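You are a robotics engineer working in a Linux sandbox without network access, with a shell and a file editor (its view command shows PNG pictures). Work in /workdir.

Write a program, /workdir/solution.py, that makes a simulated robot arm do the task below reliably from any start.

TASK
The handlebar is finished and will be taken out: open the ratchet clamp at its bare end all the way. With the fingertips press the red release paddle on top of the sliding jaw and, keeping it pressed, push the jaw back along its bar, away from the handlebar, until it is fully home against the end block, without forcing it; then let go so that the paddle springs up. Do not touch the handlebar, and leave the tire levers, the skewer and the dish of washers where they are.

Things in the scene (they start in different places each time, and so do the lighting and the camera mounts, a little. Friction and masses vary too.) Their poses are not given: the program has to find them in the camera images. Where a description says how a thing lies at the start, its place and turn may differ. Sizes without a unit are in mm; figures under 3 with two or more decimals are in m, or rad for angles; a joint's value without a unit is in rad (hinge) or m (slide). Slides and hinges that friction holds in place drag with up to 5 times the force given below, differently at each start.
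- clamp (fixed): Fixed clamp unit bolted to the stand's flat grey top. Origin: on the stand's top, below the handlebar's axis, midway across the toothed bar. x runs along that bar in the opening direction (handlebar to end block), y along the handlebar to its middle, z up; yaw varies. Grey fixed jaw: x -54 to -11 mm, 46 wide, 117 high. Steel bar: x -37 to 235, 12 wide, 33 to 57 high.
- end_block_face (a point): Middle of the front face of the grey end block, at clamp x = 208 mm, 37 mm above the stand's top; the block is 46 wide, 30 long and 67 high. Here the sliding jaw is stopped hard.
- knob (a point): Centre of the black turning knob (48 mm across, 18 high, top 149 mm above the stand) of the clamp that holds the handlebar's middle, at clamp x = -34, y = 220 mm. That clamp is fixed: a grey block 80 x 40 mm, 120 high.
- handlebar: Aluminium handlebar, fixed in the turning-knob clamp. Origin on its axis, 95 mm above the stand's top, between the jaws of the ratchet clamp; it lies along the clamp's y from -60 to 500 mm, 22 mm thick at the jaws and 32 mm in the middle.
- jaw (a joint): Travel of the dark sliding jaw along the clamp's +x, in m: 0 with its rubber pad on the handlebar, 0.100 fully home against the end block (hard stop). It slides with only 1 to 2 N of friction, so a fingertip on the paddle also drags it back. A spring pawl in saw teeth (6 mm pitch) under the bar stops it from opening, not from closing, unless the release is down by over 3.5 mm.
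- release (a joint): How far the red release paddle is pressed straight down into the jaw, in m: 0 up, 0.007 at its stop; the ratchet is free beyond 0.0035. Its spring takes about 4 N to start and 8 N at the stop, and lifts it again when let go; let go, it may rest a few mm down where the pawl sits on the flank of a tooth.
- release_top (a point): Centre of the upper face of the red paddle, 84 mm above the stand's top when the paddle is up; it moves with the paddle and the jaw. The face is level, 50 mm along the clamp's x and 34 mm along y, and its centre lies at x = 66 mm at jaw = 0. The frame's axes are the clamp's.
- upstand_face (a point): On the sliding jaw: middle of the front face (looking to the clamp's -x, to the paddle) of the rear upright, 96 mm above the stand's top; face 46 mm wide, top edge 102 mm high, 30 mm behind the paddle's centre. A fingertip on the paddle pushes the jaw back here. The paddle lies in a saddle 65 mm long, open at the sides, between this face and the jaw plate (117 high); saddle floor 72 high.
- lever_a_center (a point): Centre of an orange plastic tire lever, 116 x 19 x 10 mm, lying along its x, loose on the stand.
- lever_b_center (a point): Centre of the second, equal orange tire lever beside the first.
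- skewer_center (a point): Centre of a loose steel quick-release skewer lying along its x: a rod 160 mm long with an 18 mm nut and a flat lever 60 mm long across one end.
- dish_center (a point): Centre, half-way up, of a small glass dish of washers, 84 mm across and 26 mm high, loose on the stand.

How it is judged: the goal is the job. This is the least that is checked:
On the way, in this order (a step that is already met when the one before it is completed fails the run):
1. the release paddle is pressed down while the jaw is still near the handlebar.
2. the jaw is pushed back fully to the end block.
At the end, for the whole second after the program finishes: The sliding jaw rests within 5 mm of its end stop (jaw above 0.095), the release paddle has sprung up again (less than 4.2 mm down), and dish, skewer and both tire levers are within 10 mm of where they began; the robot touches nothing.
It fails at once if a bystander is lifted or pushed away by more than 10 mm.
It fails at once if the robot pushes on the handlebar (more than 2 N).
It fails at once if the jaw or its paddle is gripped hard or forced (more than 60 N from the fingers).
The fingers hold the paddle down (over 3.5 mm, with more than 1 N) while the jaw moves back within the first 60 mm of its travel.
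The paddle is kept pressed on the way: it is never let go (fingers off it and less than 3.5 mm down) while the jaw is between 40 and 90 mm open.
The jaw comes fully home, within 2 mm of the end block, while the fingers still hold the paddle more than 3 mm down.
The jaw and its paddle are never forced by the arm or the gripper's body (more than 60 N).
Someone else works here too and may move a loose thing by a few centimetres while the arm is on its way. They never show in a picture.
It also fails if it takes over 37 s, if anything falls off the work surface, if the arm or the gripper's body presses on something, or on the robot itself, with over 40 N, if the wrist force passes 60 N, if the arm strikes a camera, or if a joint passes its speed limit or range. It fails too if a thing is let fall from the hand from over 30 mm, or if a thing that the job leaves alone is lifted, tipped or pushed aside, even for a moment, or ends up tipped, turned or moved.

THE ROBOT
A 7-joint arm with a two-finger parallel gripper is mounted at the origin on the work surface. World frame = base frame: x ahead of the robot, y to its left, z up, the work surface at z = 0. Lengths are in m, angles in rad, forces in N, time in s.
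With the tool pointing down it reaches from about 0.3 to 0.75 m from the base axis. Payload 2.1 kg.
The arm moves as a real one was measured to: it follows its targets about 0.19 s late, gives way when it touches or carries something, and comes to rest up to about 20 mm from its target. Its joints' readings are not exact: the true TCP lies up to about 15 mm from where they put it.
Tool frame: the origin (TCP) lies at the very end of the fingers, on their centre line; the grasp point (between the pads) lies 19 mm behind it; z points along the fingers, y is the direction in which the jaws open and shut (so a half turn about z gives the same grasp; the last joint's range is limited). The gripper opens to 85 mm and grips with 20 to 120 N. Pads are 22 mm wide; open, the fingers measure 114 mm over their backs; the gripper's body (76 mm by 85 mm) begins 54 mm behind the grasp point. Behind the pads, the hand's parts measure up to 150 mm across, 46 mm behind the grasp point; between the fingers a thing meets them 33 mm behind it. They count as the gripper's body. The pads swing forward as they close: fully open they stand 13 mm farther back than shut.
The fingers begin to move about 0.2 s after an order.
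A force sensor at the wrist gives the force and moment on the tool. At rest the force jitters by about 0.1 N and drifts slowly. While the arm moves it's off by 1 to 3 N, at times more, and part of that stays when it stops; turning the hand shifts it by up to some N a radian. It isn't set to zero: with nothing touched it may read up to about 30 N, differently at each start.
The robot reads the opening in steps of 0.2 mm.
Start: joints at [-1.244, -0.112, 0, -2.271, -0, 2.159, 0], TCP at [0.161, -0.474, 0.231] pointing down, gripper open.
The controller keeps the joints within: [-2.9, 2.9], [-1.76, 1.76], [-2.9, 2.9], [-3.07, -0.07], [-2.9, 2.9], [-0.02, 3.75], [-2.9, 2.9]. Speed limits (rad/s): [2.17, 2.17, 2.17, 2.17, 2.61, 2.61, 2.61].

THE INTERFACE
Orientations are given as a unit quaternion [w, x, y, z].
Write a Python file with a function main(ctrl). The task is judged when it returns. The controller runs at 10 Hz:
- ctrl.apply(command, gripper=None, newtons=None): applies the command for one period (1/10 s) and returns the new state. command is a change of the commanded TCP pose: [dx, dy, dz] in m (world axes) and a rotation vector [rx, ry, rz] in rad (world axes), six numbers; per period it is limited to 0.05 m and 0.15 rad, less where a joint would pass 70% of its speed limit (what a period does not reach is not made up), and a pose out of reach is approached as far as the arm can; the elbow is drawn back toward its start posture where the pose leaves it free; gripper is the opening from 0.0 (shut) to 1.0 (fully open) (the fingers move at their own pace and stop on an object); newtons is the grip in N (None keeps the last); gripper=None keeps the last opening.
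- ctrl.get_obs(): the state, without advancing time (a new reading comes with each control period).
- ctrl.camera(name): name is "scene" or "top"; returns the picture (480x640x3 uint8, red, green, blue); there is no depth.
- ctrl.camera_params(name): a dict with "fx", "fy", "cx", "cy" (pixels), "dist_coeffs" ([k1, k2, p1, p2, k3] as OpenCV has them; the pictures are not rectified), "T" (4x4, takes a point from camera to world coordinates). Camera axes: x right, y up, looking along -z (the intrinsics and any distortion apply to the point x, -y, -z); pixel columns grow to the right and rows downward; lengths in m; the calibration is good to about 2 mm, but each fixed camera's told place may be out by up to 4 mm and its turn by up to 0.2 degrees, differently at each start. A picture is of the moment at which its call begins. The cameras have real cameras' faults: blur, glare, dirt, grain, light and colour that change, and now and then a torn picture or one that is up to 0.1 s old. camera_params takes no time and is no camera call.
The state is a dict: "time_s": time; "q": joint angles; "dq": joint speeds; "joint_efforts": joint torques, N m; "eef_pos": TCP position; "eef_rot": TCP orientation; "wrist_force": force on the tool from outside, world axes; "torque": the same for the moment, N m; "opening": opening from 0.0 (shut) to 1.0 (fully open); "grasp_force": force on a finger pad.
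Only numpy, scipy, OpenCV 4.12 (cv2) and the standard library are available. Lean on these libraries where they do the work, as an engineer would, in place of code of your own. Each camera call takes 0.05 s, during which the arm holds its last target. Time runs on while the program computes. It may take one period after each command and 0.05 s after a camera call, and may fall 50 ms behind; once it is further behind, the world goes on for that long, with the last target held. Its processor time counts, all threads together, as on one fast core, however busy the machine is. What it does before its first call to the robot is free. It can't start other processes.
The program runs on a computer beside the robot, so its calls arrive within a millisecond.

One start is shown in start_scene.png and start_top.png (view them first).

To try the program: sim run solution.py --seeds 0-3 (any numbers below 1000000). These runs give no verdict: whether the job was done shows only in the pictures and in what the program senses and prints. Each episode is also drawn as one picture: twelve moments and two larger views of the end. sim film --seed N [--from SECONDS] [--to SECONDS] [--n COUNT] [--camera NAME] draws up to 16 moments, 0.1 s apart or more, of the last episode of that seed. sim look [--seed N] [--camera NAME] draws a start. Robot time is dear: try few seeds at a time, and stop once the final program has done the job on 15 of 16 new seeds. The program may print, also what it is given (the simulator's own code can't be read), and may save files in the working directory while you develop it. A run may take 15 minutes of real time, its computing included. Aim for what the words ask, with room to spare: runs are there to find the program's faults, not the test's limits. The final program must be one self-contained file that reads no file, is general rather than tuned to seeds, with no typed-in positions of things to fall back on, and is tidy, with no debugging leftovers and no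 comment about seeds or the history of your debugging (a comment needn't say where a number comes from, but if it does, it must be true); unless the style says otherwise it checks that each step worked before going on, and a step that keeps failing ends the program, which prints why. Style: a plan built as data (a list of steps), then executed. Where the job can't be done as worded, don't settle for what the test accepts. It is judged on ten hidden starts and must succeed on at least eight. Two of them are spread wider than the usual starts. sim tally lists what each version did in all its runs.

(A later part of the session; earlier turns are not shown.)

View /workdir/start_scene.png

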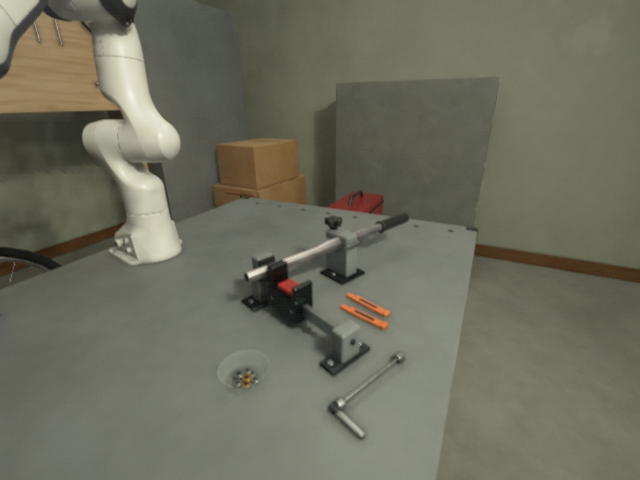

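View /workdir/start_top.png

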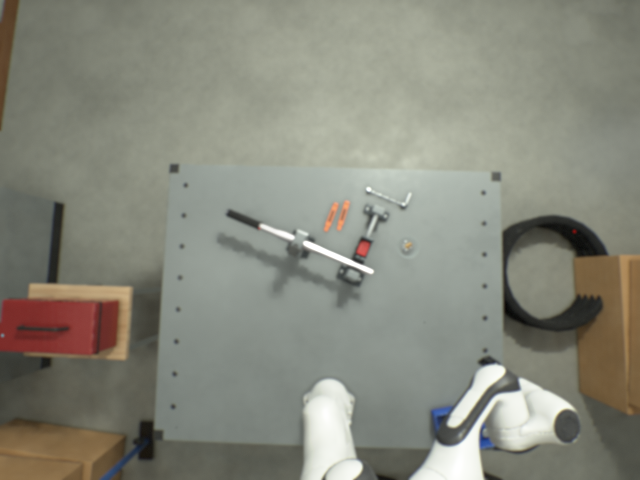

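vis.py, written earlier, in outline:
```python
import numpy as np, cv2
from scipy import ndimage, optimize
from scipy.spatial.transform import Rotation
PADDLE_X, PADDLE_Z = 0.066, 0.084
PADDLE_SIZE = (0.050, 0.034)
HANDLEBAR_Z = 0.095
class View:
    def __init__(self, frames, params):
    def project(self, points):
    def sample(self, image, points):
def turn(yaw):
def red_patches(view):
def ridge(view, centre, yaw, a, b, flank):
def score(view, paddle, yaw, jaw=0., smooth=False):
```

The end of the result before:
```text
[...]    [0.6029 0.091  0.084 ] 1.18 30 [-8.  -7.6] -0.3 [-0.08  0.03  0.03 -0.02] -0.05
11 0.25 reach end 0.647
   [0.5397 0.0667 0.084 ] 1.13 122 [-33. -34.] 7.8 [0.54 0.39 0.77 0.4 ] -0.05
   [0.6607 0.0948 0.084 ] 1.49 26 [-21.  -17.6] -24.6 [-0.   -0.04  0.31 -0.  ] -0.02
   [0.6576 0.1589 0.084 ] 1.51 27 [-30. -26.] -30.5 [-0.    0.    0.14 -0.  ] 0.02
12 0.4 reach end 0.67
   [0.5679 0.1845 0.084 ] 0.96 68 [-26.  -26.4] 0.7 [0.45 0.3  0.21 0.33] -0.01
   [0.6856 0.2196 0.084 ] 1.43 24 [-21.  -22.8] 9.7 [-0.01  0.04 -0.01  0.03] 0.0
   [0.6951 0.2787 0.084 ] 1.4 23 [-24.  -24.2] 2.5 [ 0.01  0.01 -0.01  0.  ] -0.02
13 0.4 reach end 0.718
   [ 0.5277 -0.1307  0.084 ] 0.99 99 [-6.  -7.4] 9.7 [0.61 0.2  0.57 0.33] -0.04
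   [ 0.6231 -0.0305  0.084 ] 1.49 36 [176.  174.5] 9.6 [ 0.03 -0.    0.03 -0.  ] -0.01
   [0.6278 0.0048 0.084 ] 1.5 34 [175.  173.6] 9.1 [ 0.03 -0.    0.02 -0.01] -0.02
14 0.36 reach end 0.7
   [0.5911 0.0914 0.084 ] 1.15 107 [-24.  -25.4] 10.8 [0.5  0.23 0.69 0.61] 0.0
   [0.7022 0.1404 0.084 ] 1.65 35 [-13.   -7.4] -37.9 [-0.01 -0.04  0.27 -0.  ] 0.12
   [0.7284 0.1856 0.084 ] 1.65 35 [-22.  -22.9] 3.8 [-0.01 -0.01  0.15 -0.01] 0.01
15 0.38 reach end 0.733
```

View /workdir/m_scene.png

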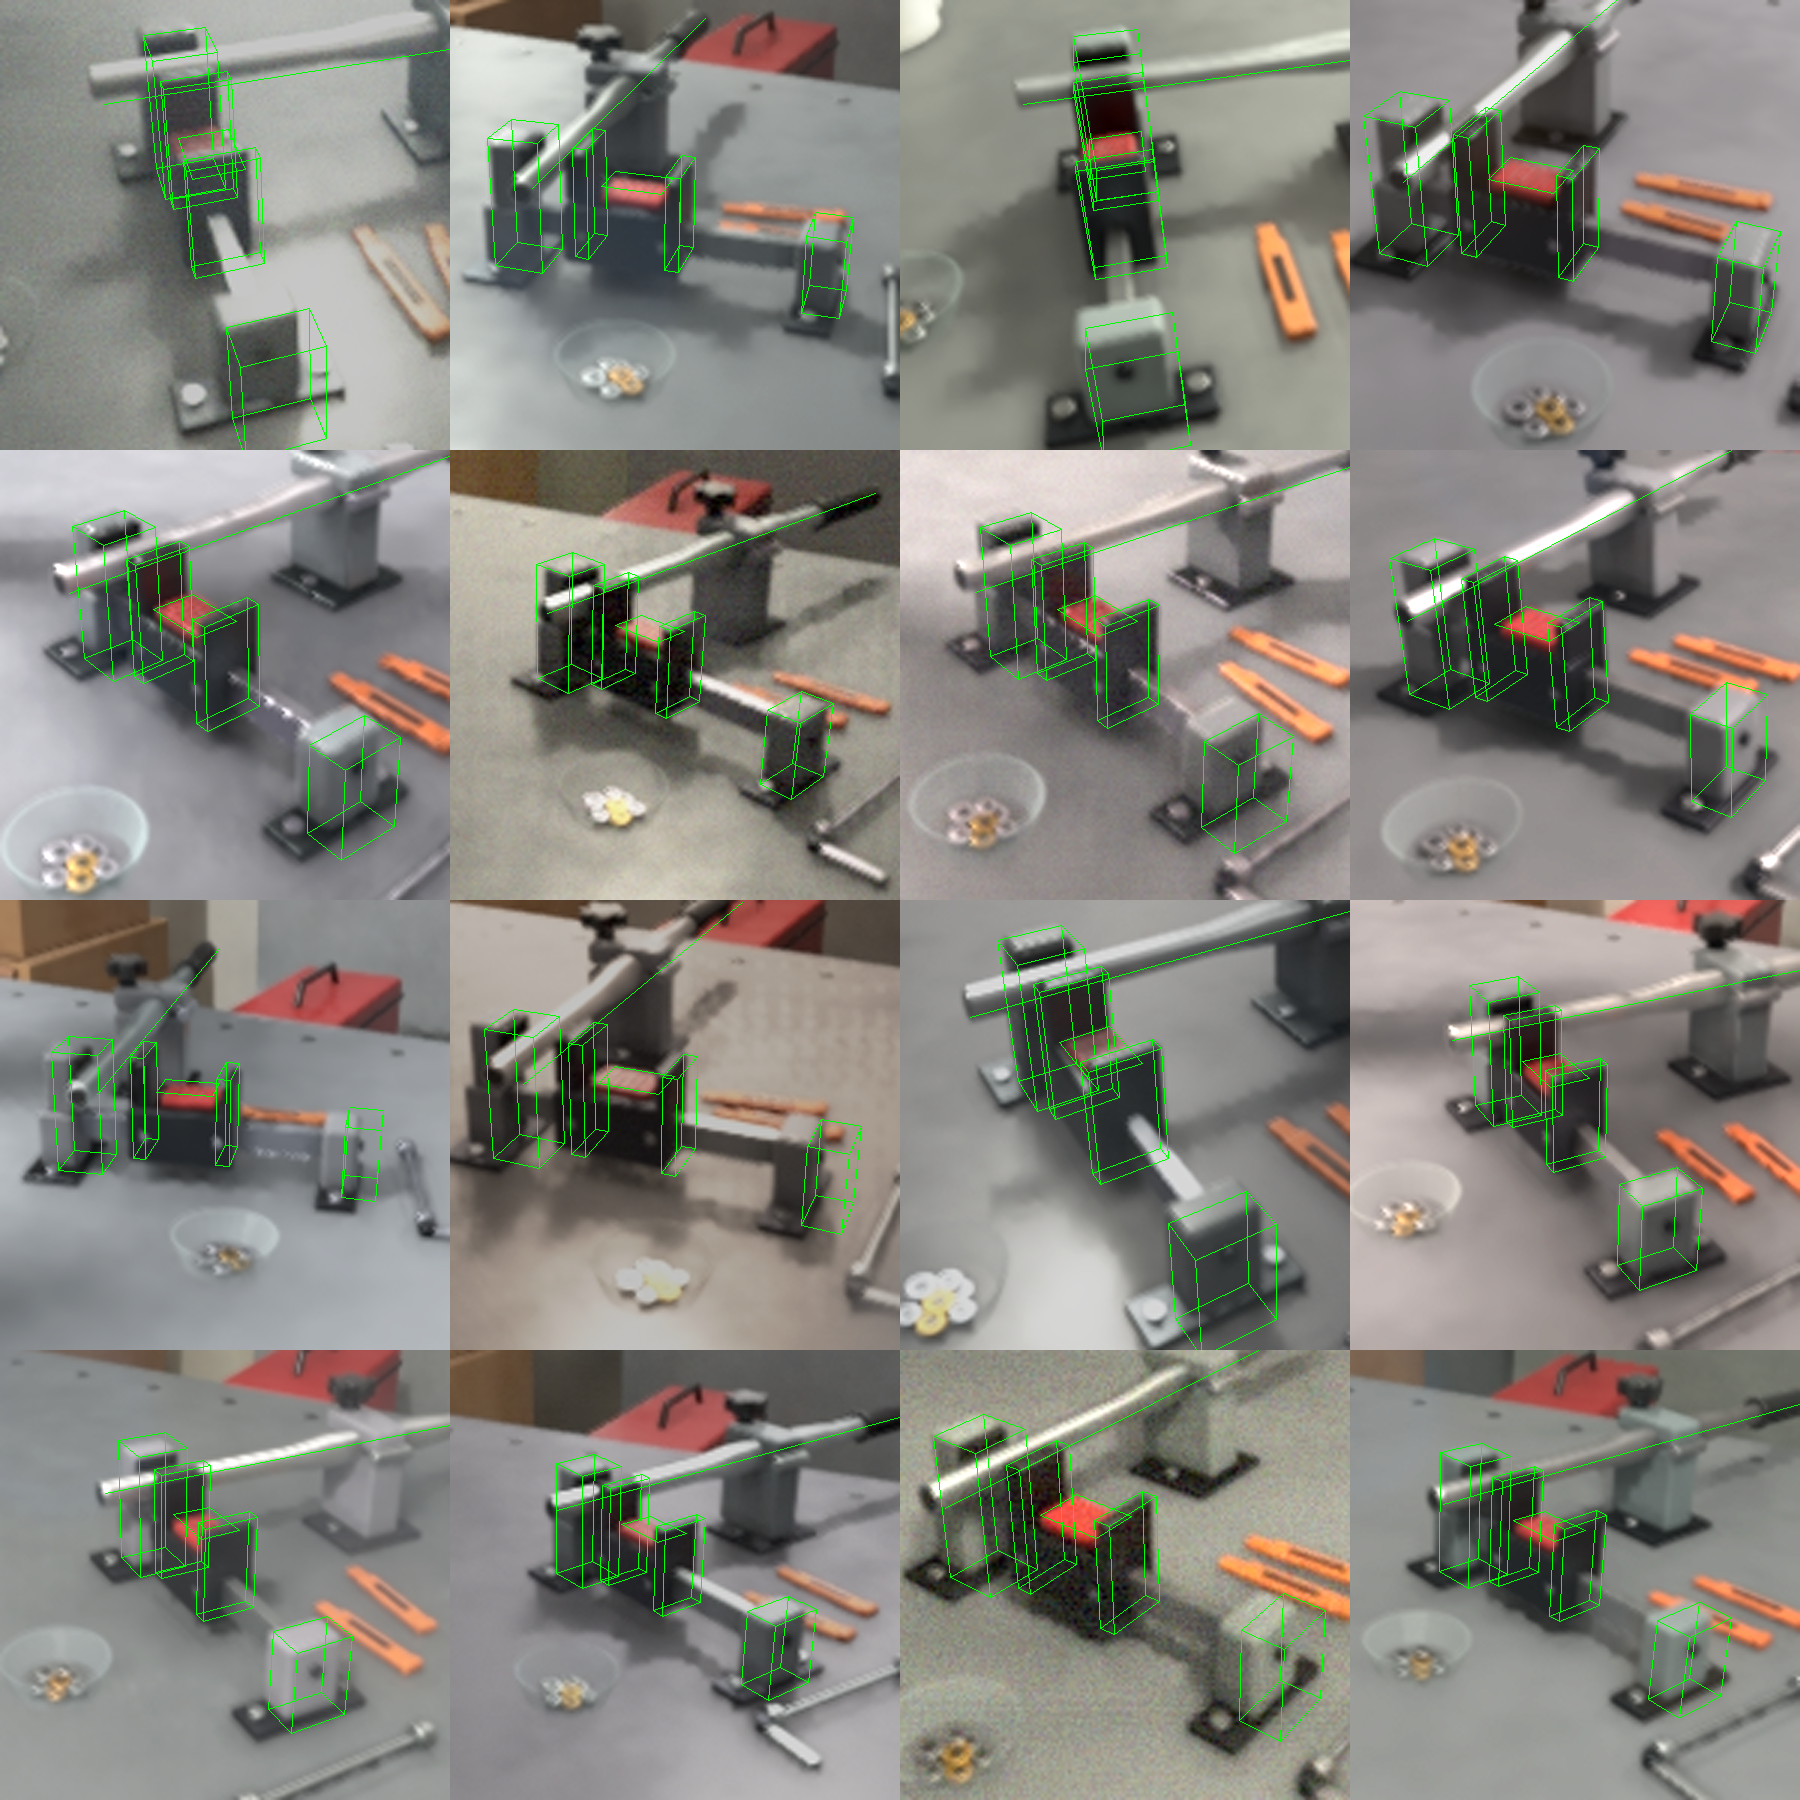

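```bash
cd /workdir; ls; (sed "s/^        print.*//" vis.py; cat <<'E'
import pickle
def main(ctrl):
    ctrl.apply([0]*6,gripper=0.,newtons=20)
    top=View([ctrl.camera('top') for _ in range(3)],ctrl.camera_params('top'))
    bg=[ctrl.camera('scene') for _ in range(3)]
    c,yaw=locate(top); R=turn(yaw)
    o=ctrl.get_obs(); log=[]; pics=[]
    rot=lambda o:Rotation.from_quat(np.roll(o['eef_rot'],-1))
    cmd=o['eef_pos'].copy()
    Rg=Rotation.from_matrix(R@np.diag([1,-1,-1]))
    def step(d,r=(0,0,0),tag=''):
        nonlocal o,cmd
        o=ctrl.apply(np.r_[d,r]); cmd=cmd+d; log.append((tag,cmd,o))
    def go(p,T,tag,rv=np.zeros(3)):
        d=p-o['eef_pos']; t=np.linspace(0,1,int(T*10)+1); s=np.diff(3*t**2-2*t**3)
        for k in s: step(d*k,rv*k,tag)
        for _ in range(6): step(np.zeros(3),tag=tag+'w')
    def pic(): pics.append(([ctrl.camera('scene') for _ in range(3)],ctrl.camera('top'),ctrl.get_obs()))
    go(c+[0,0,.14],3,'go',(Rg*rot(o).inv()).as_rotvec())
    go(c+[0,0,.06],1,'go2',(Rg*rot(o).inv()).as_rotvec())
    for _ in range(15): step(.2*(c+[0,0,.06]-o['eef_pos']),.2*(Rg*rot(o).inv()).as_rotvec(),'servo')
    pic()
    f0=o['wrist_force'].copy()
    for _ in range(80):
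        e=.15*(c-o['eef_pos']); e[2]=-.0015
        step(e,tag='down')
        if (o['wrist_force']-f0)[2]>13:break
    for _ in range(6): step(np.zeros(3),tag='hold')
    pic()
    for _ in range(90):
        f=(o['wrist_force']-f0)@R
        step(R@[.002,.1*((c-o['eef_pos'])@R)[1],(f[2]-15)*.00008],tag='push')
        if f[0]<-16:break
    for _ in range(6): step(np.zeros(3),tag='hold')
    pic()
    go(o['eef_pos']+R@[-.01,0,.1],2,'up')
    pic()
    pickle.dump(dict(log=log,pics=pics,bg=bg,c=c,yaw=yaw,f0=f0,p=ctrl.camera_params('scene')),open('data/e_%d.pkl'%round(np.degrees(yaw)),'wb'))
E
) > exp.py; sim run exp.py --seeds 3-4; ls data pics
cat > pl.py <<'E'
import pickle,sys,glob
from vis import *
for f in sorted(glob.glob('data/e_*'))[:1]:
    d=pickle.load(open(f,'rb'));R=turn(d['yaw']);Rg=Rotation.from_matrix(R@np.diag([1,-1,-1]))
    for i,(t,c,o) in enumerate(d['log']):
        if i%2==0:print(t,round(o['time_s'],1),((c-d['c'])@R*1e3).round(1),((o['eef_pos']-d['c'])@R*1e3).round(1),((o['wrist_force']-d['f0'])@R).round(1),np.degrees((Rotation.from_quat(np.roll(o['eef_rot'],-1))*Rg.inv()).as_rotvec()@R).round(1))
E
python3 -c "
import numpy as np;np.set_printoptions(suppress=True);exec(open('pl.py').read())"; python3 -c "import matplotlib"
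```

```text
data
grab.py
log.txt
m_scene.png
m_top.png
mos.py
pics
start_scene.png
start_top.png
t.py
vis.py
z.png
seed 3: ran (26.13 s, 0.33 s of it while the program computed)
  peaks (forces smoothed over 0.04 s; joint_speed as a share of its limit): {'wrist_N': 26.11, 'joint_speed': 0.18}
seed 4: ran (25.52 s, 0.33 s of it while the program computed)
  peaks (forces smoothed over 0.04 s; joint_speed as a share of its limit): {'wrist_N': 26.47, 'joint_speed': 0.18}
seed 3 drawn, picture: /workdir/pics/film_18_3.png
seed 4 drawn, picture: /workdir/pics/film_18_4.png
2 run
data:
e_-22.pkl
e_4.pkl
s0.pkl
s1.pkl
s10.pkl
s11.pkl
s12.pkl
s13.pkl
s14.pkl
s15.pkl
s2.pkl
s3.pkl
s4.pkl
s5.pkl
s6.pkl
s7.pkl
s8.pkl
s9.pkl

pics:
film_18_3.png
film_18_4.png
go 0.8 [-211.9 -530.2  143.7] [-212.6 -531.9  143.7] [-2.3  0.   0.1] [  0.2   0.4 -49.4]
go 1.0 [-206.6 -517.   143.6] [-211.5 -531.   143.7] [-2.9 -0.2  0.2] [  0.2   0.4 -49.2]
go 1.2 [-196.8 -492.5  143.4] [-203.3 -520.8  141.6] [-2.2 -0.4 -0.1] [  0.2   0.7 -47.7]
go 1.4 [-183.2 -458.6  143.2] [-190.8 -496.9  139. ] [-1.1 -0.4 -0.5] [  0.2   1.2 -44.7]
go 1.6 [-166.7 -417.   142.9] [-175.5 -461.3  139.3] [-1.9 -1.2 -0.1] [  0.2   1.3 -41.1]
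go 1.8 [-147.8 -369.8  142.6] [-157.9 -417.1  140.3] [-1.2 -0.2 -0.2] [  0.2   1.3 -37.1]
go 2.0 [-127.4 -318.8  142.2] [-139.1 -367.3  140.7] [-2.  -0.4  0.4] [  0.2   1.2 -32.7]
go 2.2 [-106.3 -266.   141.8] [-119.7 -314.4  140.9] [-1.5 -0.6  0.5] [  0.1   1.2 -28. ]
go 2.4 [ -85.2 -213.1  141.5] [-102.  -260.4  140.4] [-0.7 -0.6 -0.2] [ -0.1   1.1 -23.1]
go 2.6 [ -64.8 -162.1  141.1] [ -88.  -207.9  140.7] [-1.2 -0.3  0.8] [ -0.6   0.6 -18.3]
go 2.8 [ -45.9 -114.9  140.8] [ -71.4 -157.2  142.6] [-0.8  0.   0.5] [ -0.5   0.2 -13.7]
go 3.0 [-29.3 -73.4 140.5] [ -53.7 -109.7  142.8] [-0.8 -0.1 -0.4] [ 0.1  0.  -9.6]
go 3.2 [-15.7 -39.4 140.3] [-36.7 -70.  141.8] [ 0.4  0.9 -0.2] [ 0.3 -0.1 -5.8]
go 3.4 [ -6.  -14.9 140.1] [-21.7 -37.3 140.4] [ 1.6  0.2 -0.5] [ 0.4 -0.3 -2.8]
go 3.6 [ -0.7  -1.7 140. ] [-10.3 -12.8 139. ] [-0.3  0.8 -0.1] [ 0.6 -0.6 -0.5]
gow 3.8 [ -0.  -0. 140.] [ -3.5   0.5 137.7] [0.1 0.4 0.2] [ 0.9 -0.7  0.7]
gow 4.0 [ -0.  -0. 140.] [ -1.    1.6 137. ] [-0.1 -0.2 -0.4] [ 0.9 -0.7  0.7]
gow 4.2 [ -0.  -0. 140.] [ -0.3   0.6 137.1] [ 0.1 -0.1  0.1] [ 0.8 -0.7  0.6]
go2 4.4 [  0.   -0.  137.8] [ -0.2   0.6 137.1] [ 0.1 -0.1  0.1] [ 0.8 -0.8  0.6]
go2 4.6 [  0.   -0.1 123.3] [ -0.6   0.6 135.4] [-0.  -0.1  0.3] [ 0.7 -0.6  0.6]
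go2 4.8 [  0.1  -0.3 101.4] [ -2.2   0.  124.5] [ 0.3 -0.   1.2] [0.4 0.4 0.7]
go2 5.0 [ 0.2 -0.5 79.5] [ -0.9   0.  103. ] [-0.2  0.3 -0.1] [0.2 0.8 0.5]
go2 5.2 [ 0.2 -0.6 65. ] [-0.7  0.  79.3] [ 0.5  0.1 -0.9] [-0.   1.2  0.3]
go2w 5.4 [ 0.2 -0.6 62.9] [-0.7  0.2 64.7] [-0.3 -0.1 -0.7] [-0.1  1.6  0.2]
go2w 5.6 [ 0.2 -0.6 62.9] [-0.4  0.  62.1] [ 0.1  0.  -0.1] [-0.2  1.6  0.2]
go2w 5.8 [ 0.2 -0.6 62.9] [-0.2 -0.2 61.9] [ 0.1 -0.   0. ] [-0.4  1.6  0.2]
servo 6.0 [ 0.3 -0.5 62.5] [-0.  -0.5 61.7] [-0.2 -0.1 -0. ] [-0.5  1.5  0.3]
servo 6.2 [ 0.1 -0.3 61.8] [ 2.  -0.3 61.9] [0.2 0.3 0.4] [-0.5  1.1  0.3]
servo 6.4 [-0.8 -0.2 61.2] [ 3.2 -0.2 60.2] [-0.1 -0.3 -0.3] [-0.4  0.5  0.3]
servo 6.6 [-2.1 -0.1 61.4] [ 3.1 -0.4 58. ] [-0.1 -0.1  0.2] [-0.4  0.2  0.3]
servo 6.8 [-3.4  0.1 62.3] [ 2.9 -0.7 56.8] [ 0.1 -0.1  0.1] [-0.5  0.1  0.3]
servo 7.0 [-4.5  0.4 63.6] [ 2.2 -1.1 57.5] [ 0.  -0.2  0.1] [-0.5 -0.   0.2]
servo 7.2 [-5.2  0.8 64.4] [ 1.1 -0.8 59.1] [ 0.1 -0.2 -0. ] [-0.4 -0.1 -0. ]
servo 7.4 [-5.6  1.1 64.6] [ 0.2 -0.4 60.2] [0. 0. 0.] [-0.2 -0.1 -0.2]
down 7.8 [-5.6  1.2 61.6] [-0.4 -0.3 60.1] [ 0.3 -0.1 -0.2] [-0.2 -0.1 -0.3]
down 8.0 [-5.4  1.3 58.6] [-1.1 -0.6 58.5] [-0.1  0.2  0. ] [-0.2 -0.2 -0.4]
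down 8.2 [-5.   1.5 55.6] [-2.  -0.7 56.7] [ 0.1  0.3 -0. ] [-0.2 -0.2 -0.4]
down 8.4 [-4.4  1.7 52.6] [-2.6 -0.9 55.2] [-0.4  0.  -0. ] [-0.2 -0.3 -0.4]
down 8.6 [-3.5  2.  49.6] [-3.1 -1.1 53.8] [-0.  -0.1 -0.1] [-0.2 -0.4 -0.4]
down 8.8 [-2.6  2.3 46.6] [-2.8 -0.9 51.5] [-0.  -0.1  0. ] [-0.2 -0.4 -0.4]
down 9.0 [-1.8  2.6 43.6] [-2.3 -0.7 48.2] [-0.3 -0.  -0. ] [-0.2 -0.4 -0.4]
down 9.2 [-1.2  2.8 40.6] [-1.8 -0.5 44.8] [ 0.3 -0.2  0.4] [-0.2 -0.4 -0.4]
down 9.4 [-0.7  2.9 37.6] [-1.3 -0.3 41.8] [-0.2  0.1  0.2] [-0.2 -0.4 -0.4]
down 9.6 [-0.3  3.  34.6] [-0.9 -0.2 38.9] [ 0.1 -0.2  0.3] [-0.2 -0.4 -0.5]
down 9.8 [-0.1  3.  31.6] [-0.4 -0.  35.9] [ 0.2 -0.4  0.1] [-0.1 -0.4 -0.5]
down 10.0 [ 0.   3.  28.6] [-0.1  0.1 33. ] [-0.3 -0.3  0.2] [-0.1 -0.4 -0.5]
down 10.2 [-0.   3.  25.6] [ 0.3  0.2 30. ] [-0.2  0.2  0.2] [-0.1 -0.4 -0.5]
down 10.4 [-0.1  2.9 22.6] [ 0.6  0.3 27.1] [-0.2 -0.1 -0.1] [-0.1 -0.4 -0.5]
down 10.6 [-0.3  2.9 19.6] [ 0.7  0.3 24.1] [-0.2 -0.3  0.1] [-0.1 -0.4 -0.5]
down 10.8 [-0.5  2.8 16.6] [ 0.5  0.3 21. ] [-0.1 -0.3 -0.2] [-0.1 -0.4 -0.5]
down 11.0 [-0.7  2.7 13.6] [ 0.3  0.2 18. ] [-0.2  0.1  0.3] [-0.1 -0.4 -0.6]
down 11.2 [-0.7  2.6 10.6] [ 0.1  0.2 15.1] [-0.3 -0.2  0.3] [-0.1 -0.4 -0.6]
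down 11.4 [-0.8  2.6  7.6] [ 0.1  0.1 12.1] [-0.3 -0.   0.1] [-0.1 -0.4 -0.6]
down 11.6 [-0.8  2.5  4.6] [0.  0.1 9. ] [-0.1 -0.2 -0.2] [-0.1 -0.4 -0.6]
down 11.8 [-0.8  2.5  1.6] [-0.   0.1  6.1] [-0.1 -0.   0.2] [-0.1 -0.4 -0.6]
down 12.0 [-0.8  2.5 -1.4] [-0.   0.1  4. ] [-1.6 -0.6  3.7] [-0.1 -0.4 -0.6]
down 12.2 [-0.8  2.4 -4.4] [-0.   0.1  3.9] [-1.6 -0.5  4.1] [-0.1 -0.4 -0.6]
down 12.4 [-0.8  2.4 -7.4] [-0.   0.1  3.3] [-1.6 -0.3  4.5] [-0.1 -0.5 -0.7]
down 12.6 [ -0.8   2.4 -10.4] [-0.   0.1  1.9] [-1.8 -0.4  5.5] [-0.  -0.6 -0.7]
down 12.8 [ -0.8   2.3 -13.4] [-0.   0.1  0.1] [-1.9 -0.6  6.3] [-0.  -0.6 -0.7]
down 13.0 [ -0.8   2.3 -16.4] [ 0.   0.2 -1.5] [-2.3 -0.7  7.3] [-0.  -0.7 -0.7]
down 13.2 [ -0.8   2.2 -19.4] [ 0.7  0.2 -2.1] [-2.3 -0.9  8.8] [ 0.  -0.8 -0.7]
down 13.4 [ -1.    2.2 -22.4] [ 1.6  0.2 -2.1] [-2.3 -0.6 10.8] [ 0.1 -1.  -0.7]
down 13.6 [ -1.6   2.1 -25.4] [ 2.6  0.2 -2.2] [-2.4 -0.8 12.2] [ 0.1 -1.2 -0.8]
hold 13.8 [ -2.    2.1 -26.9] [ 3.4  0.2 -2.2] [-2.3 -1.3 13.9] [ 0.2 -1.4 -0.8]
hold 14.0 [ -2.    2.1 -26.9] [ 3.7  0.2 -2.2] [-2.3 -1.1 13.8] [ 0.2 -1.5 -0.8]
hold 14.2 [ -2.    2.1 -26.9] [ 3.7  0.2 -2.2] [-2.1 -1.1 13.7] [ 0.2 -1.5 -0.8]
push 14.6 [  0.    2.1 -27. ] [ 3.7  0.2 -2.2] [-2.3 -1.1 13.8] [ 0.2 -1.5 -0.8]
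push 14.8 [  4.    2.  -27.2] [ 4.   0.2 -2.2] [-2.1 -0.8 14. ] [ 0.2 -1.5 -0.8]
push 15.0 [  8.    2.  -27.3] [ 4.6  0.1 -2.2] [-2.2 -0.8 13.9] [ 0.3 -1.6 -0.9]
push 15.2 [ 12.    2.  -27.5] [ 7.4  0.1 -2.2] [-2.5 -0.8 14. ] [ 0.3 -1.7 -1. ]
push 15.4 [ 16.    2.  -27.7] [12.1  0.1 -2.1] [-2.7 -0.8 14.6] [ 0.3 -2.  -1.1]
push 15.6 [ 20.    1.9 -27.8] [17.   0.  -2.1] [-2.9 -1.3 14.5] [ 0.3 -2.2 -1.2]
push 15.8 [ 24.    1.9 -27.8] [21.7  0.  -2. ] [-2.8 -1.5 14.5] [ 0.4 -2.4 -1.3]
push 16.0 [ 28.    1.9 -27.9] [26.5 -0.  -1.9] [-2.7 -2.  14.4] [ 0.4 -2.7 -1.4]
push 16.2 [ 32.    1.9 -28. ] [31.2 -0.  -1.9] [-3.  -1.8 14.8] [ 0.4 -2.9 -1.5]
push 16.4 [ 36.   2. -28.] [36.  -0.1 -1.8] [-2.8 -2.2 15.1] [ 0.5 -3.1 -1.6]
push 16.6 [ 40.   2. -28.] [40.7 -0.1 -1.7] [-1.8 -2.2 15. ] [ 0.5 -3.3 -1.7]
push 16.8 [ 44.   2. -28.] [44.7 -0.1 -1.7] [-2.8 -2.3 15.2] [ 0.5 -3.4 -1.7]
push 17.0 [ 48.   2. -28.] [48.6 -0.2 -1.7] [-2.5 -2.2 15.1] [ 0.4 -3.4 -1.7]
push 17.2 [ 52.    2.1 -28. ] [52.5 -0.2 -1.6] [-2.5 -2.6 14.9] [ 0.4 -3.4 -1.7]
push 17.4 [ 56.    2.1 -28. ] [56.4 -0.2 -1.6] [-2.5 -2.5 14.7] [ 0.3 -3.3 -1.6]
push 17.6 [ 60.    2.1 -28. ] [60.3 -0.3 -1.6] [-2.5 -2.6 14.9] [ 0.3 -3.3 -1.6]
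push 17.8 [ 64.    2.2 -28.1] [64.3 -0.3 -1.5] [-2.5 -2.6 15.2] [ 0.3 -3.3 -1.6]
push 18.0 [ 68.    2.3 -28. ] [68.2 -0.4 -1.5] [-2.5 -2.6 15.1] [ 0.3 -3.3 -1.6]
push 18.2 [ 72.    2.3 -28. ] [72.2 -0.4 -1.4] [-2.3 -2.6 14.7] [ 0.2 -3.3 -1.6]
push 18.4 [ 76.    2.4 -28.1] [76.1 -0.4 -1.4] [-2.5 -2.5 14.9] [ 0.2 -3.3 -1.7]
push 18.6 [ 80.    2.5 -28.1] [80.1 -0.5 -1.4] [-2.6 -2.5 14.7] [ 0.2 -3.3 -1.7]
push 18.8 [ 84.    2.6 -28.2] [84.  -0.5 -1.3] [-2.6 -2.6 14.3] [ 0.2 -3.3 -1.7]
push 19.0 [ 88.    2.7 -28.3] [84.7 -0.6 -1.4] [-5.1 -1.8 15.5] [ 0.1 -2.8 -1.6]
push 19.2 [ 92.    2.8 -28.2] [84.8 -0.6 -1.4] [-6.8 -2.1 16.2] [-0.1 -2.3 -1.6]
push 19.4 [ 96.    3.  -27.9] [85.  -0.6 -1.5] [-8.5 -2.5 16.7] [-0.2 -1.8 -1.6]
push 19.6 [100.    3.1 -27.6] [85.1 -0.7 -1.5] [-9.6 -2.4 17.3] [-0.3 -1.3 -1.5]
push 19.8 [104.    3.2 -27.3] [85.3 -0.6 -1.5] [-11.7  -2.7  17.6] [-0.4 -0.8 -1.5]
push 20.0 [108.    3.4 -26.9] [85.4 -0.7 -1.5] [-13.   -2.5  17.7] [-0.5 -0.4 -1.5]
push 20.2 [112.    3.5 -26.4] [85.6 -0.7 -1.5] [-14.5  -2.6  17.9] [-0.6  0.1 -1.6]
push 20.4 [116.    3.6 -26. ] [85.8 -0.7 -1.5] [-15.9  -2.8  18.1] [-0.7  0.7 -1.6]
push 20.6 [120.    3.8 -25.5] [85.9 -0.7 -1.4] [-17.6  -2.9  18.4] [-0.8  1.2 -1.6]
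hold 20.8 [120.    3.8 -25.5] [88.5 -0.4 -1.5] [-18.5  -3.1  21.2] [-0.8  1.3 -1.6]
hold 21.0 [120.    3.8 -25.5] [89.3 -0.3 -1.4] [-17.6  -2.8  18.5] [-0.8  1.4 -1.6]
hold 21.2 [120.    3.8 -25.5] [89.3 -0.3 -1.4] [-17.4  -2.8  18.5] [-0.8  1.4 -1.6]
up 21.6 [119.7   3.8 -22.7] [89.3 -0.3 -1.4] [-17.6  -2.7  18.3] [-0.8  1.4 -1.6]
up 21.8 [119.    3.8 -15.1] [89.7 -0.2 -1.1] [-10.9  -1.7  10.3] [-0.8  1.4 -1.6]
up 22.0 [117.9   3.8  -3.9] [98.   0.8 -0.7] [-7.  -0.3  7.1] [-0.7  0.8 -1.7]
up 22.2 [116.5   3.8   9.7] [104.2   1.7   4. ] [-4.  -0.2  4.1] [-0.5  0.1 -1.7]
up 22.4 [115.    3.8  24.5] [111.3   2.8  10.5] [-0.1  0.1 -0.3] [-0.3 -0.7 -1.8]
up 22.6 [113.5   3.8  39.3] [113.7   3.2  14.3] [-2.5 -0.1 -2.2] [-0.2 -1.  -1.8]
up 22.8 [112.2   3.8  52.9] [114.6   3.4  25.2] [-1.  -0.7 -0.7] [-0.2 -1.2 -1.8]
up 23.0 [111.1   3.8  64.1] [118.1   4.2  45.8] [-0.1  0.4  0.5] [ 0.  -2.  -1.8]
up 23.2 [110.3   3.8  71.7] [117.1   4.   58.9] [-0.3  0.2  0.5] [ 0.1 -2.1 -1.8]
up 23.4 [110.    3.8  74.5] [116.1   3.7  65.2] [-0.2 -0.1  0.1] [ 0.1 -2.1 -1.8]
upw 23.6 [110.    3.8  74.5] [115.8   3.6  67.2] [-0.2 -0.2  0.1] [ 0.1 -2.1 -1.8]
upw 23.8 [110.    3.8  74.5] [115.8   3.6  67.2] [-0.3 -0.2 -0. ] [ 0.1 -2.1 -1.8]
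upw 24.0 [110.    3.8  74.5] [115.8   3.6  67.2] [-0.2 -0.1 -0.1] [ 0.  -2.1 -1.8]
Traceback (most recent call last):
  File "<string>", line 1, in <module>
    import matplotlib
ModuleNotFoundError: No module named 'matplotlib'
```

View /workdir/pics/film_18_4.png

```bash
cd /workdir; cat > pv.py <<'E'
import pickle,sys,glob
from vis import *
rows=[]
for f in sorted(glob.glob('data/e_*')):
    d=pickle.load(open(f,'rb'));r=[]
    for fr,tp,o in d['pics']:
        v=View(fr,d['p']);u=v.project(o['eef_pos']);m=u.round().astype(int)-[60,70]
        im=cv2.resize(v.image[m[1]:m[1]+120,m[0]:m[0]+120,::-1],None,fx=4,fy=4,interpolation=cv2.INTER_CUBIC)
        im=np.clip(im*140/np.median(im),0,255).astype(np.uint8)
        cv2.circle(im,tuple(map(int,(u-m+.5)*4)),2,(0,255,0),-1);r.append(im)
    rows.append(np.hstack(r))
cv2.imwrite('z.png',np.vstack(rows))
E
python3 pv.py; sed -i 's/\[:1\]/[1:]/; s/i%2==0/i%3==0 and i>95/' pl.py;  python3 -c "
import numpy as np;np.set_printoptions(suppress=True);exec(open('pl.py').read())"
```

View /workdir/z.png

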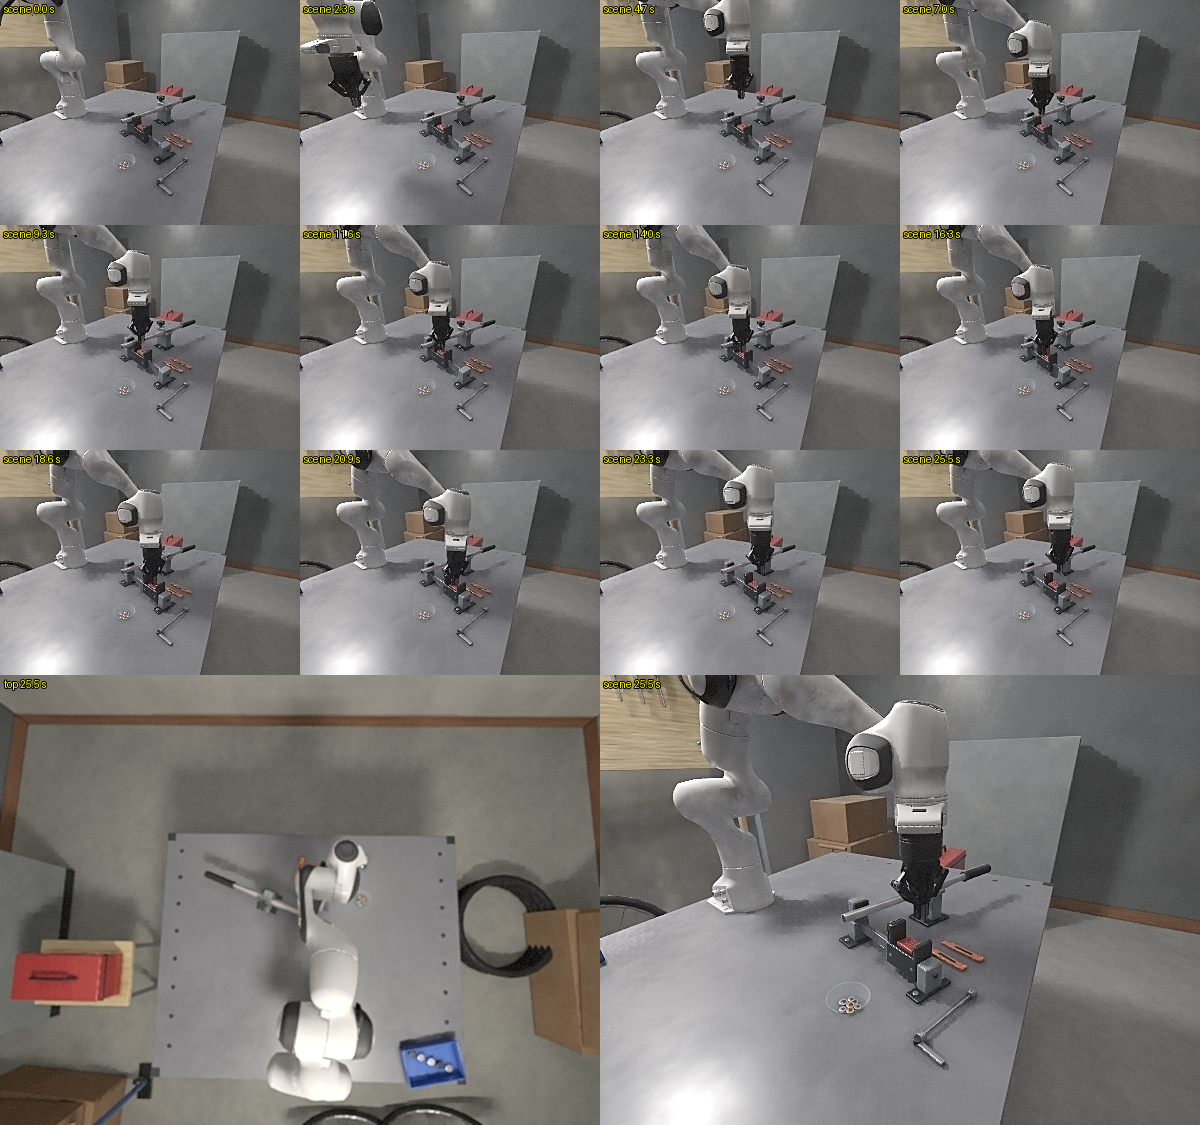

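```text
down 10.6 [ 1.2  1.8 19.8] [ 0.8 -0.1 24.1] [-0.4  0.   0.1] [-0.2 -0.3  0. ]
down 10.9 [ 0.8  1.8 15.3] [ 0.7 -0.  19.6] [-0.  -0.1  0.4] [-0.2 -0.3  0. ]
down 11.2 [ 0.6  1.9 10.8] [ 0.4  0.  15.1] [-0.2 -0.2  0.4] [-0.2 -0.3  0. ]
down 11.5 [0.4 1.8 6.3] [ 0.2  0.1 10.6] [-0.4  0.2  0.2] [-0.2 -0.3  0. ]
down 11.8 [0.4 1.8 1.8] [0.1 0.1 6.1] [-0.2 -0.2 -0. ] [-0.1 -0.3  0. ]
down 12.1 [ 0.3  1.8 -2.7] [0.  0.1 3.6] [-1.3  0.3  3.7] [-0.1 -0.3  0. ]
down 12.4 [ 0.3  1.8 -7.2] [0.  0.1 3.2] [-1.5  0.3  4.7] [-0.2 -0.4  0. ]
down 12.7 [  0.3   1.7 -11.7] [0.  0.1 1.3] [-1.7  0.3  5.7] [-0.2 -0.5  0. ]
down 13.0 [  0.3   1.7 -16.2] [ 0.2  0.1 -1.2] [-1.9  0.4  7.2] [-0.2 -0.6  0. ]
down 13.3 [  0.1   1.7 -20.7] [ 1.4  0.1 -2. ] [-2.3  0.5  9.7] [-0.2 -0.8  0. ]
down 13.6 [ -0.8   1.6 -25.2] [ 2.9  0.1 -2.1] [-1.9  0.8 11.9] [-0.2 -1.1  0. ]
hold 13.9 [ -1.3   1.6 -26.7] [ 4.   0.1 -2.1] [-2.   0.8 13.7] [-0.3 -1.4  0.1]
hold 14.2 [ -1.3   1.6 -26.7] [ 4.   0.1 -2.1] [-1.9  0.9 13.6] [-0.3 -1.5  0. ]
push 14.7 [  2.7   1.6 -26.9] [ 4.1  0.1 -2.1] [-2.   0.8 13.7] [-0.3 -1.5  0.1]
push 15.0 [  8.7   1.5 -27.2] [ 4.7  0.1 -2.1] [-2.4  0.3 13.5] [-0.3 -1.6  0.1]
push 15.3 [ 14.7   1.5 -27.5] [ 9.8  0.1 -2. ] [-2.1  0.4 13.8] [-0.4 -1.8  0.2]
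push 15.6 [ 20.7   1.5 -27.7] [17.3 -0.  -1.9] [-1.8  0.5 14.7] [-0.4 -2.2  0.3]
push 15.9 [ 26.7   1.5 -27.9] [24.6 -0.1 -1.9] [-2.2  0.3 14.8] [-0.5 -2.6  0.4]
push 16.2 [ 32.7   1.6 -28. ] [31.9 -0.2 -1.8] [-1.7  0.2 15.3] [-0.5 -3.   0.5]
push 16.5 [ 38.7   1.6 -28. ] [39.3 -0.3 -1.7] [-2.2  0.5 14.8] [-0.5 -3.3  0.6]
push 16.8 [ 44.7   1.7 -28. ] [45.5 -0.4 -1.6] [-2.   0.7 14.4] [-0.5 -3.4  0.7]
push 17.1 [ 50.7   1.9 -28.1] [51.4 -0.5 -1.5] [-2.1  0.6 14.6] [-0.5 -3.4  0.7]
push 17.4 [ 56.7   2.  -28.2] [57.3 -0.6 -1.5] [-2.4  0.4 14.7] [-0.5 -3.4  0.8]
push 17.7 [ 62.7   2.2 -28.3] [63.2 -0.7 -1.4] [-1.9  0.4 14.7] [-0.5 -3.4  0.9]
push 18.0 [ 68.7   2.4 -28.3] [69.1 -0.7 -1.4] [-2.2 -0.1 15. ] [-0.5 -3.4  1. ]
push 18.3 [ 74.7   2.6 -28.3] [75.  -0.8 -1.4] [-1.9  0.4 15.1] [-0.5 -3.4  1.1]
push 18.6 [ 80.7   2.9 -28.4] [80.9 -0.9 -1.3] [-2.  -0.1 14.7] [-0.5 -3.4  1.1]
push 18.9 [ 86.7   3.2 -28.4] [86.8 -1.  -1.2] [-2.2 -0.4 14.9] [-0.5 -3.3  1.2]
push 19.2 [ 92.7   3.5 -28.5] [92.7 -1.  -1.2] [-2.4 -0.6 14.6] [-0.5 -3.3  1.3]
push 19.5 [ 98.7   3.8 -28.6] [97.4 -1.1 -1.2] [-3.5 -0.4 14.8] [-0.4 -3.1  1.4]
push 19.8 [104.7   4.1 -28.5] [97.6 -1.2 -1.2] [-5.9 -0.7 16. ] [-0.3 -2.3  1.4]
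push 20.1 [110.7   4.5 -28.2] [97.8 -1.2 -1.3] [-8.6 -0.6 16.8] [-0.2 -1.6  1.4]
push 20.4 [116.7   4.8 -27.7] [98.  -1.3 -1.3] [-11.3  -0.7  17.3] [-0.1 -0.8  1.4]
push 20.7 [122.7   5.2 -27.1] [98.2 -1.3 -1.3] [-13.9  -0.8  17.6] [-0.  -0.   1.4]
push 21.0 [128.7   5.6 -26.5] [98.4 -1.4 -1.3] [-15.9  -0.8  18. ] [0.1 0.8 1.4]
hold 21.3 [132.7   5.9 -26. ] [98.7 -1.4 -1.2] [-18.4  -1.1  18.3] [0.2 1.6 1.4]
hold 21.6 [132.7   5.9 -26. ] [98.7 -1.4 -1.2] [-18.6  -1.1  18.7] [0.2 1.9 1.5]
up 22.1 [132.7   5.9 -25.3] [98.7 -1.5 -1.2] [-18.3  -1.1  18.6] [0.2 1.9 1.5]
up 22.4 [131.7   5.9 -15.6] [102.2  -1.1  -1. ] [-13.7  -1.3  14.2] [0.2 1.7 1.5]
up 22.7 [129.9   5.9   2.2] [112.2   0.3   1.1] [-5.6 -0.6  6.6] [0.  0.8 1.6]
up 23.0 [127.7   5.9  24. ] [119.3   1.3   7.7] [-4.8 -0.8 -0.5] [-0.1 -0.   1.7]
up 23.3 [125.6   5.9  45.8] [119.4   1.3  11.8] [-3.5 -0.6 -4.2] [-0.1 -0.   1.7]
up 23.6 [123.8   5.9  63.6] [127.5   0.9  41.7] [ 0.7 -0.2  1. ] [-0.3 -1.5  1.7]
up 23.9 [122.8   5.9  73.3] [128.5   1.3  63.1] [0.2 0.1 0.7] [-0.4 -2.   1.7]
upw 24.2 [122.7   5.9  74. ] [127.8   1.4  66.5] [-0.   0.1  0.1] [-0.4 -2.   1.7]
upw 24.5 [122.7   5.9  74. ] [127.7   1.4  66.4] [0.1 0.1 0.2] [-0.4 -2.   1.7]
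```

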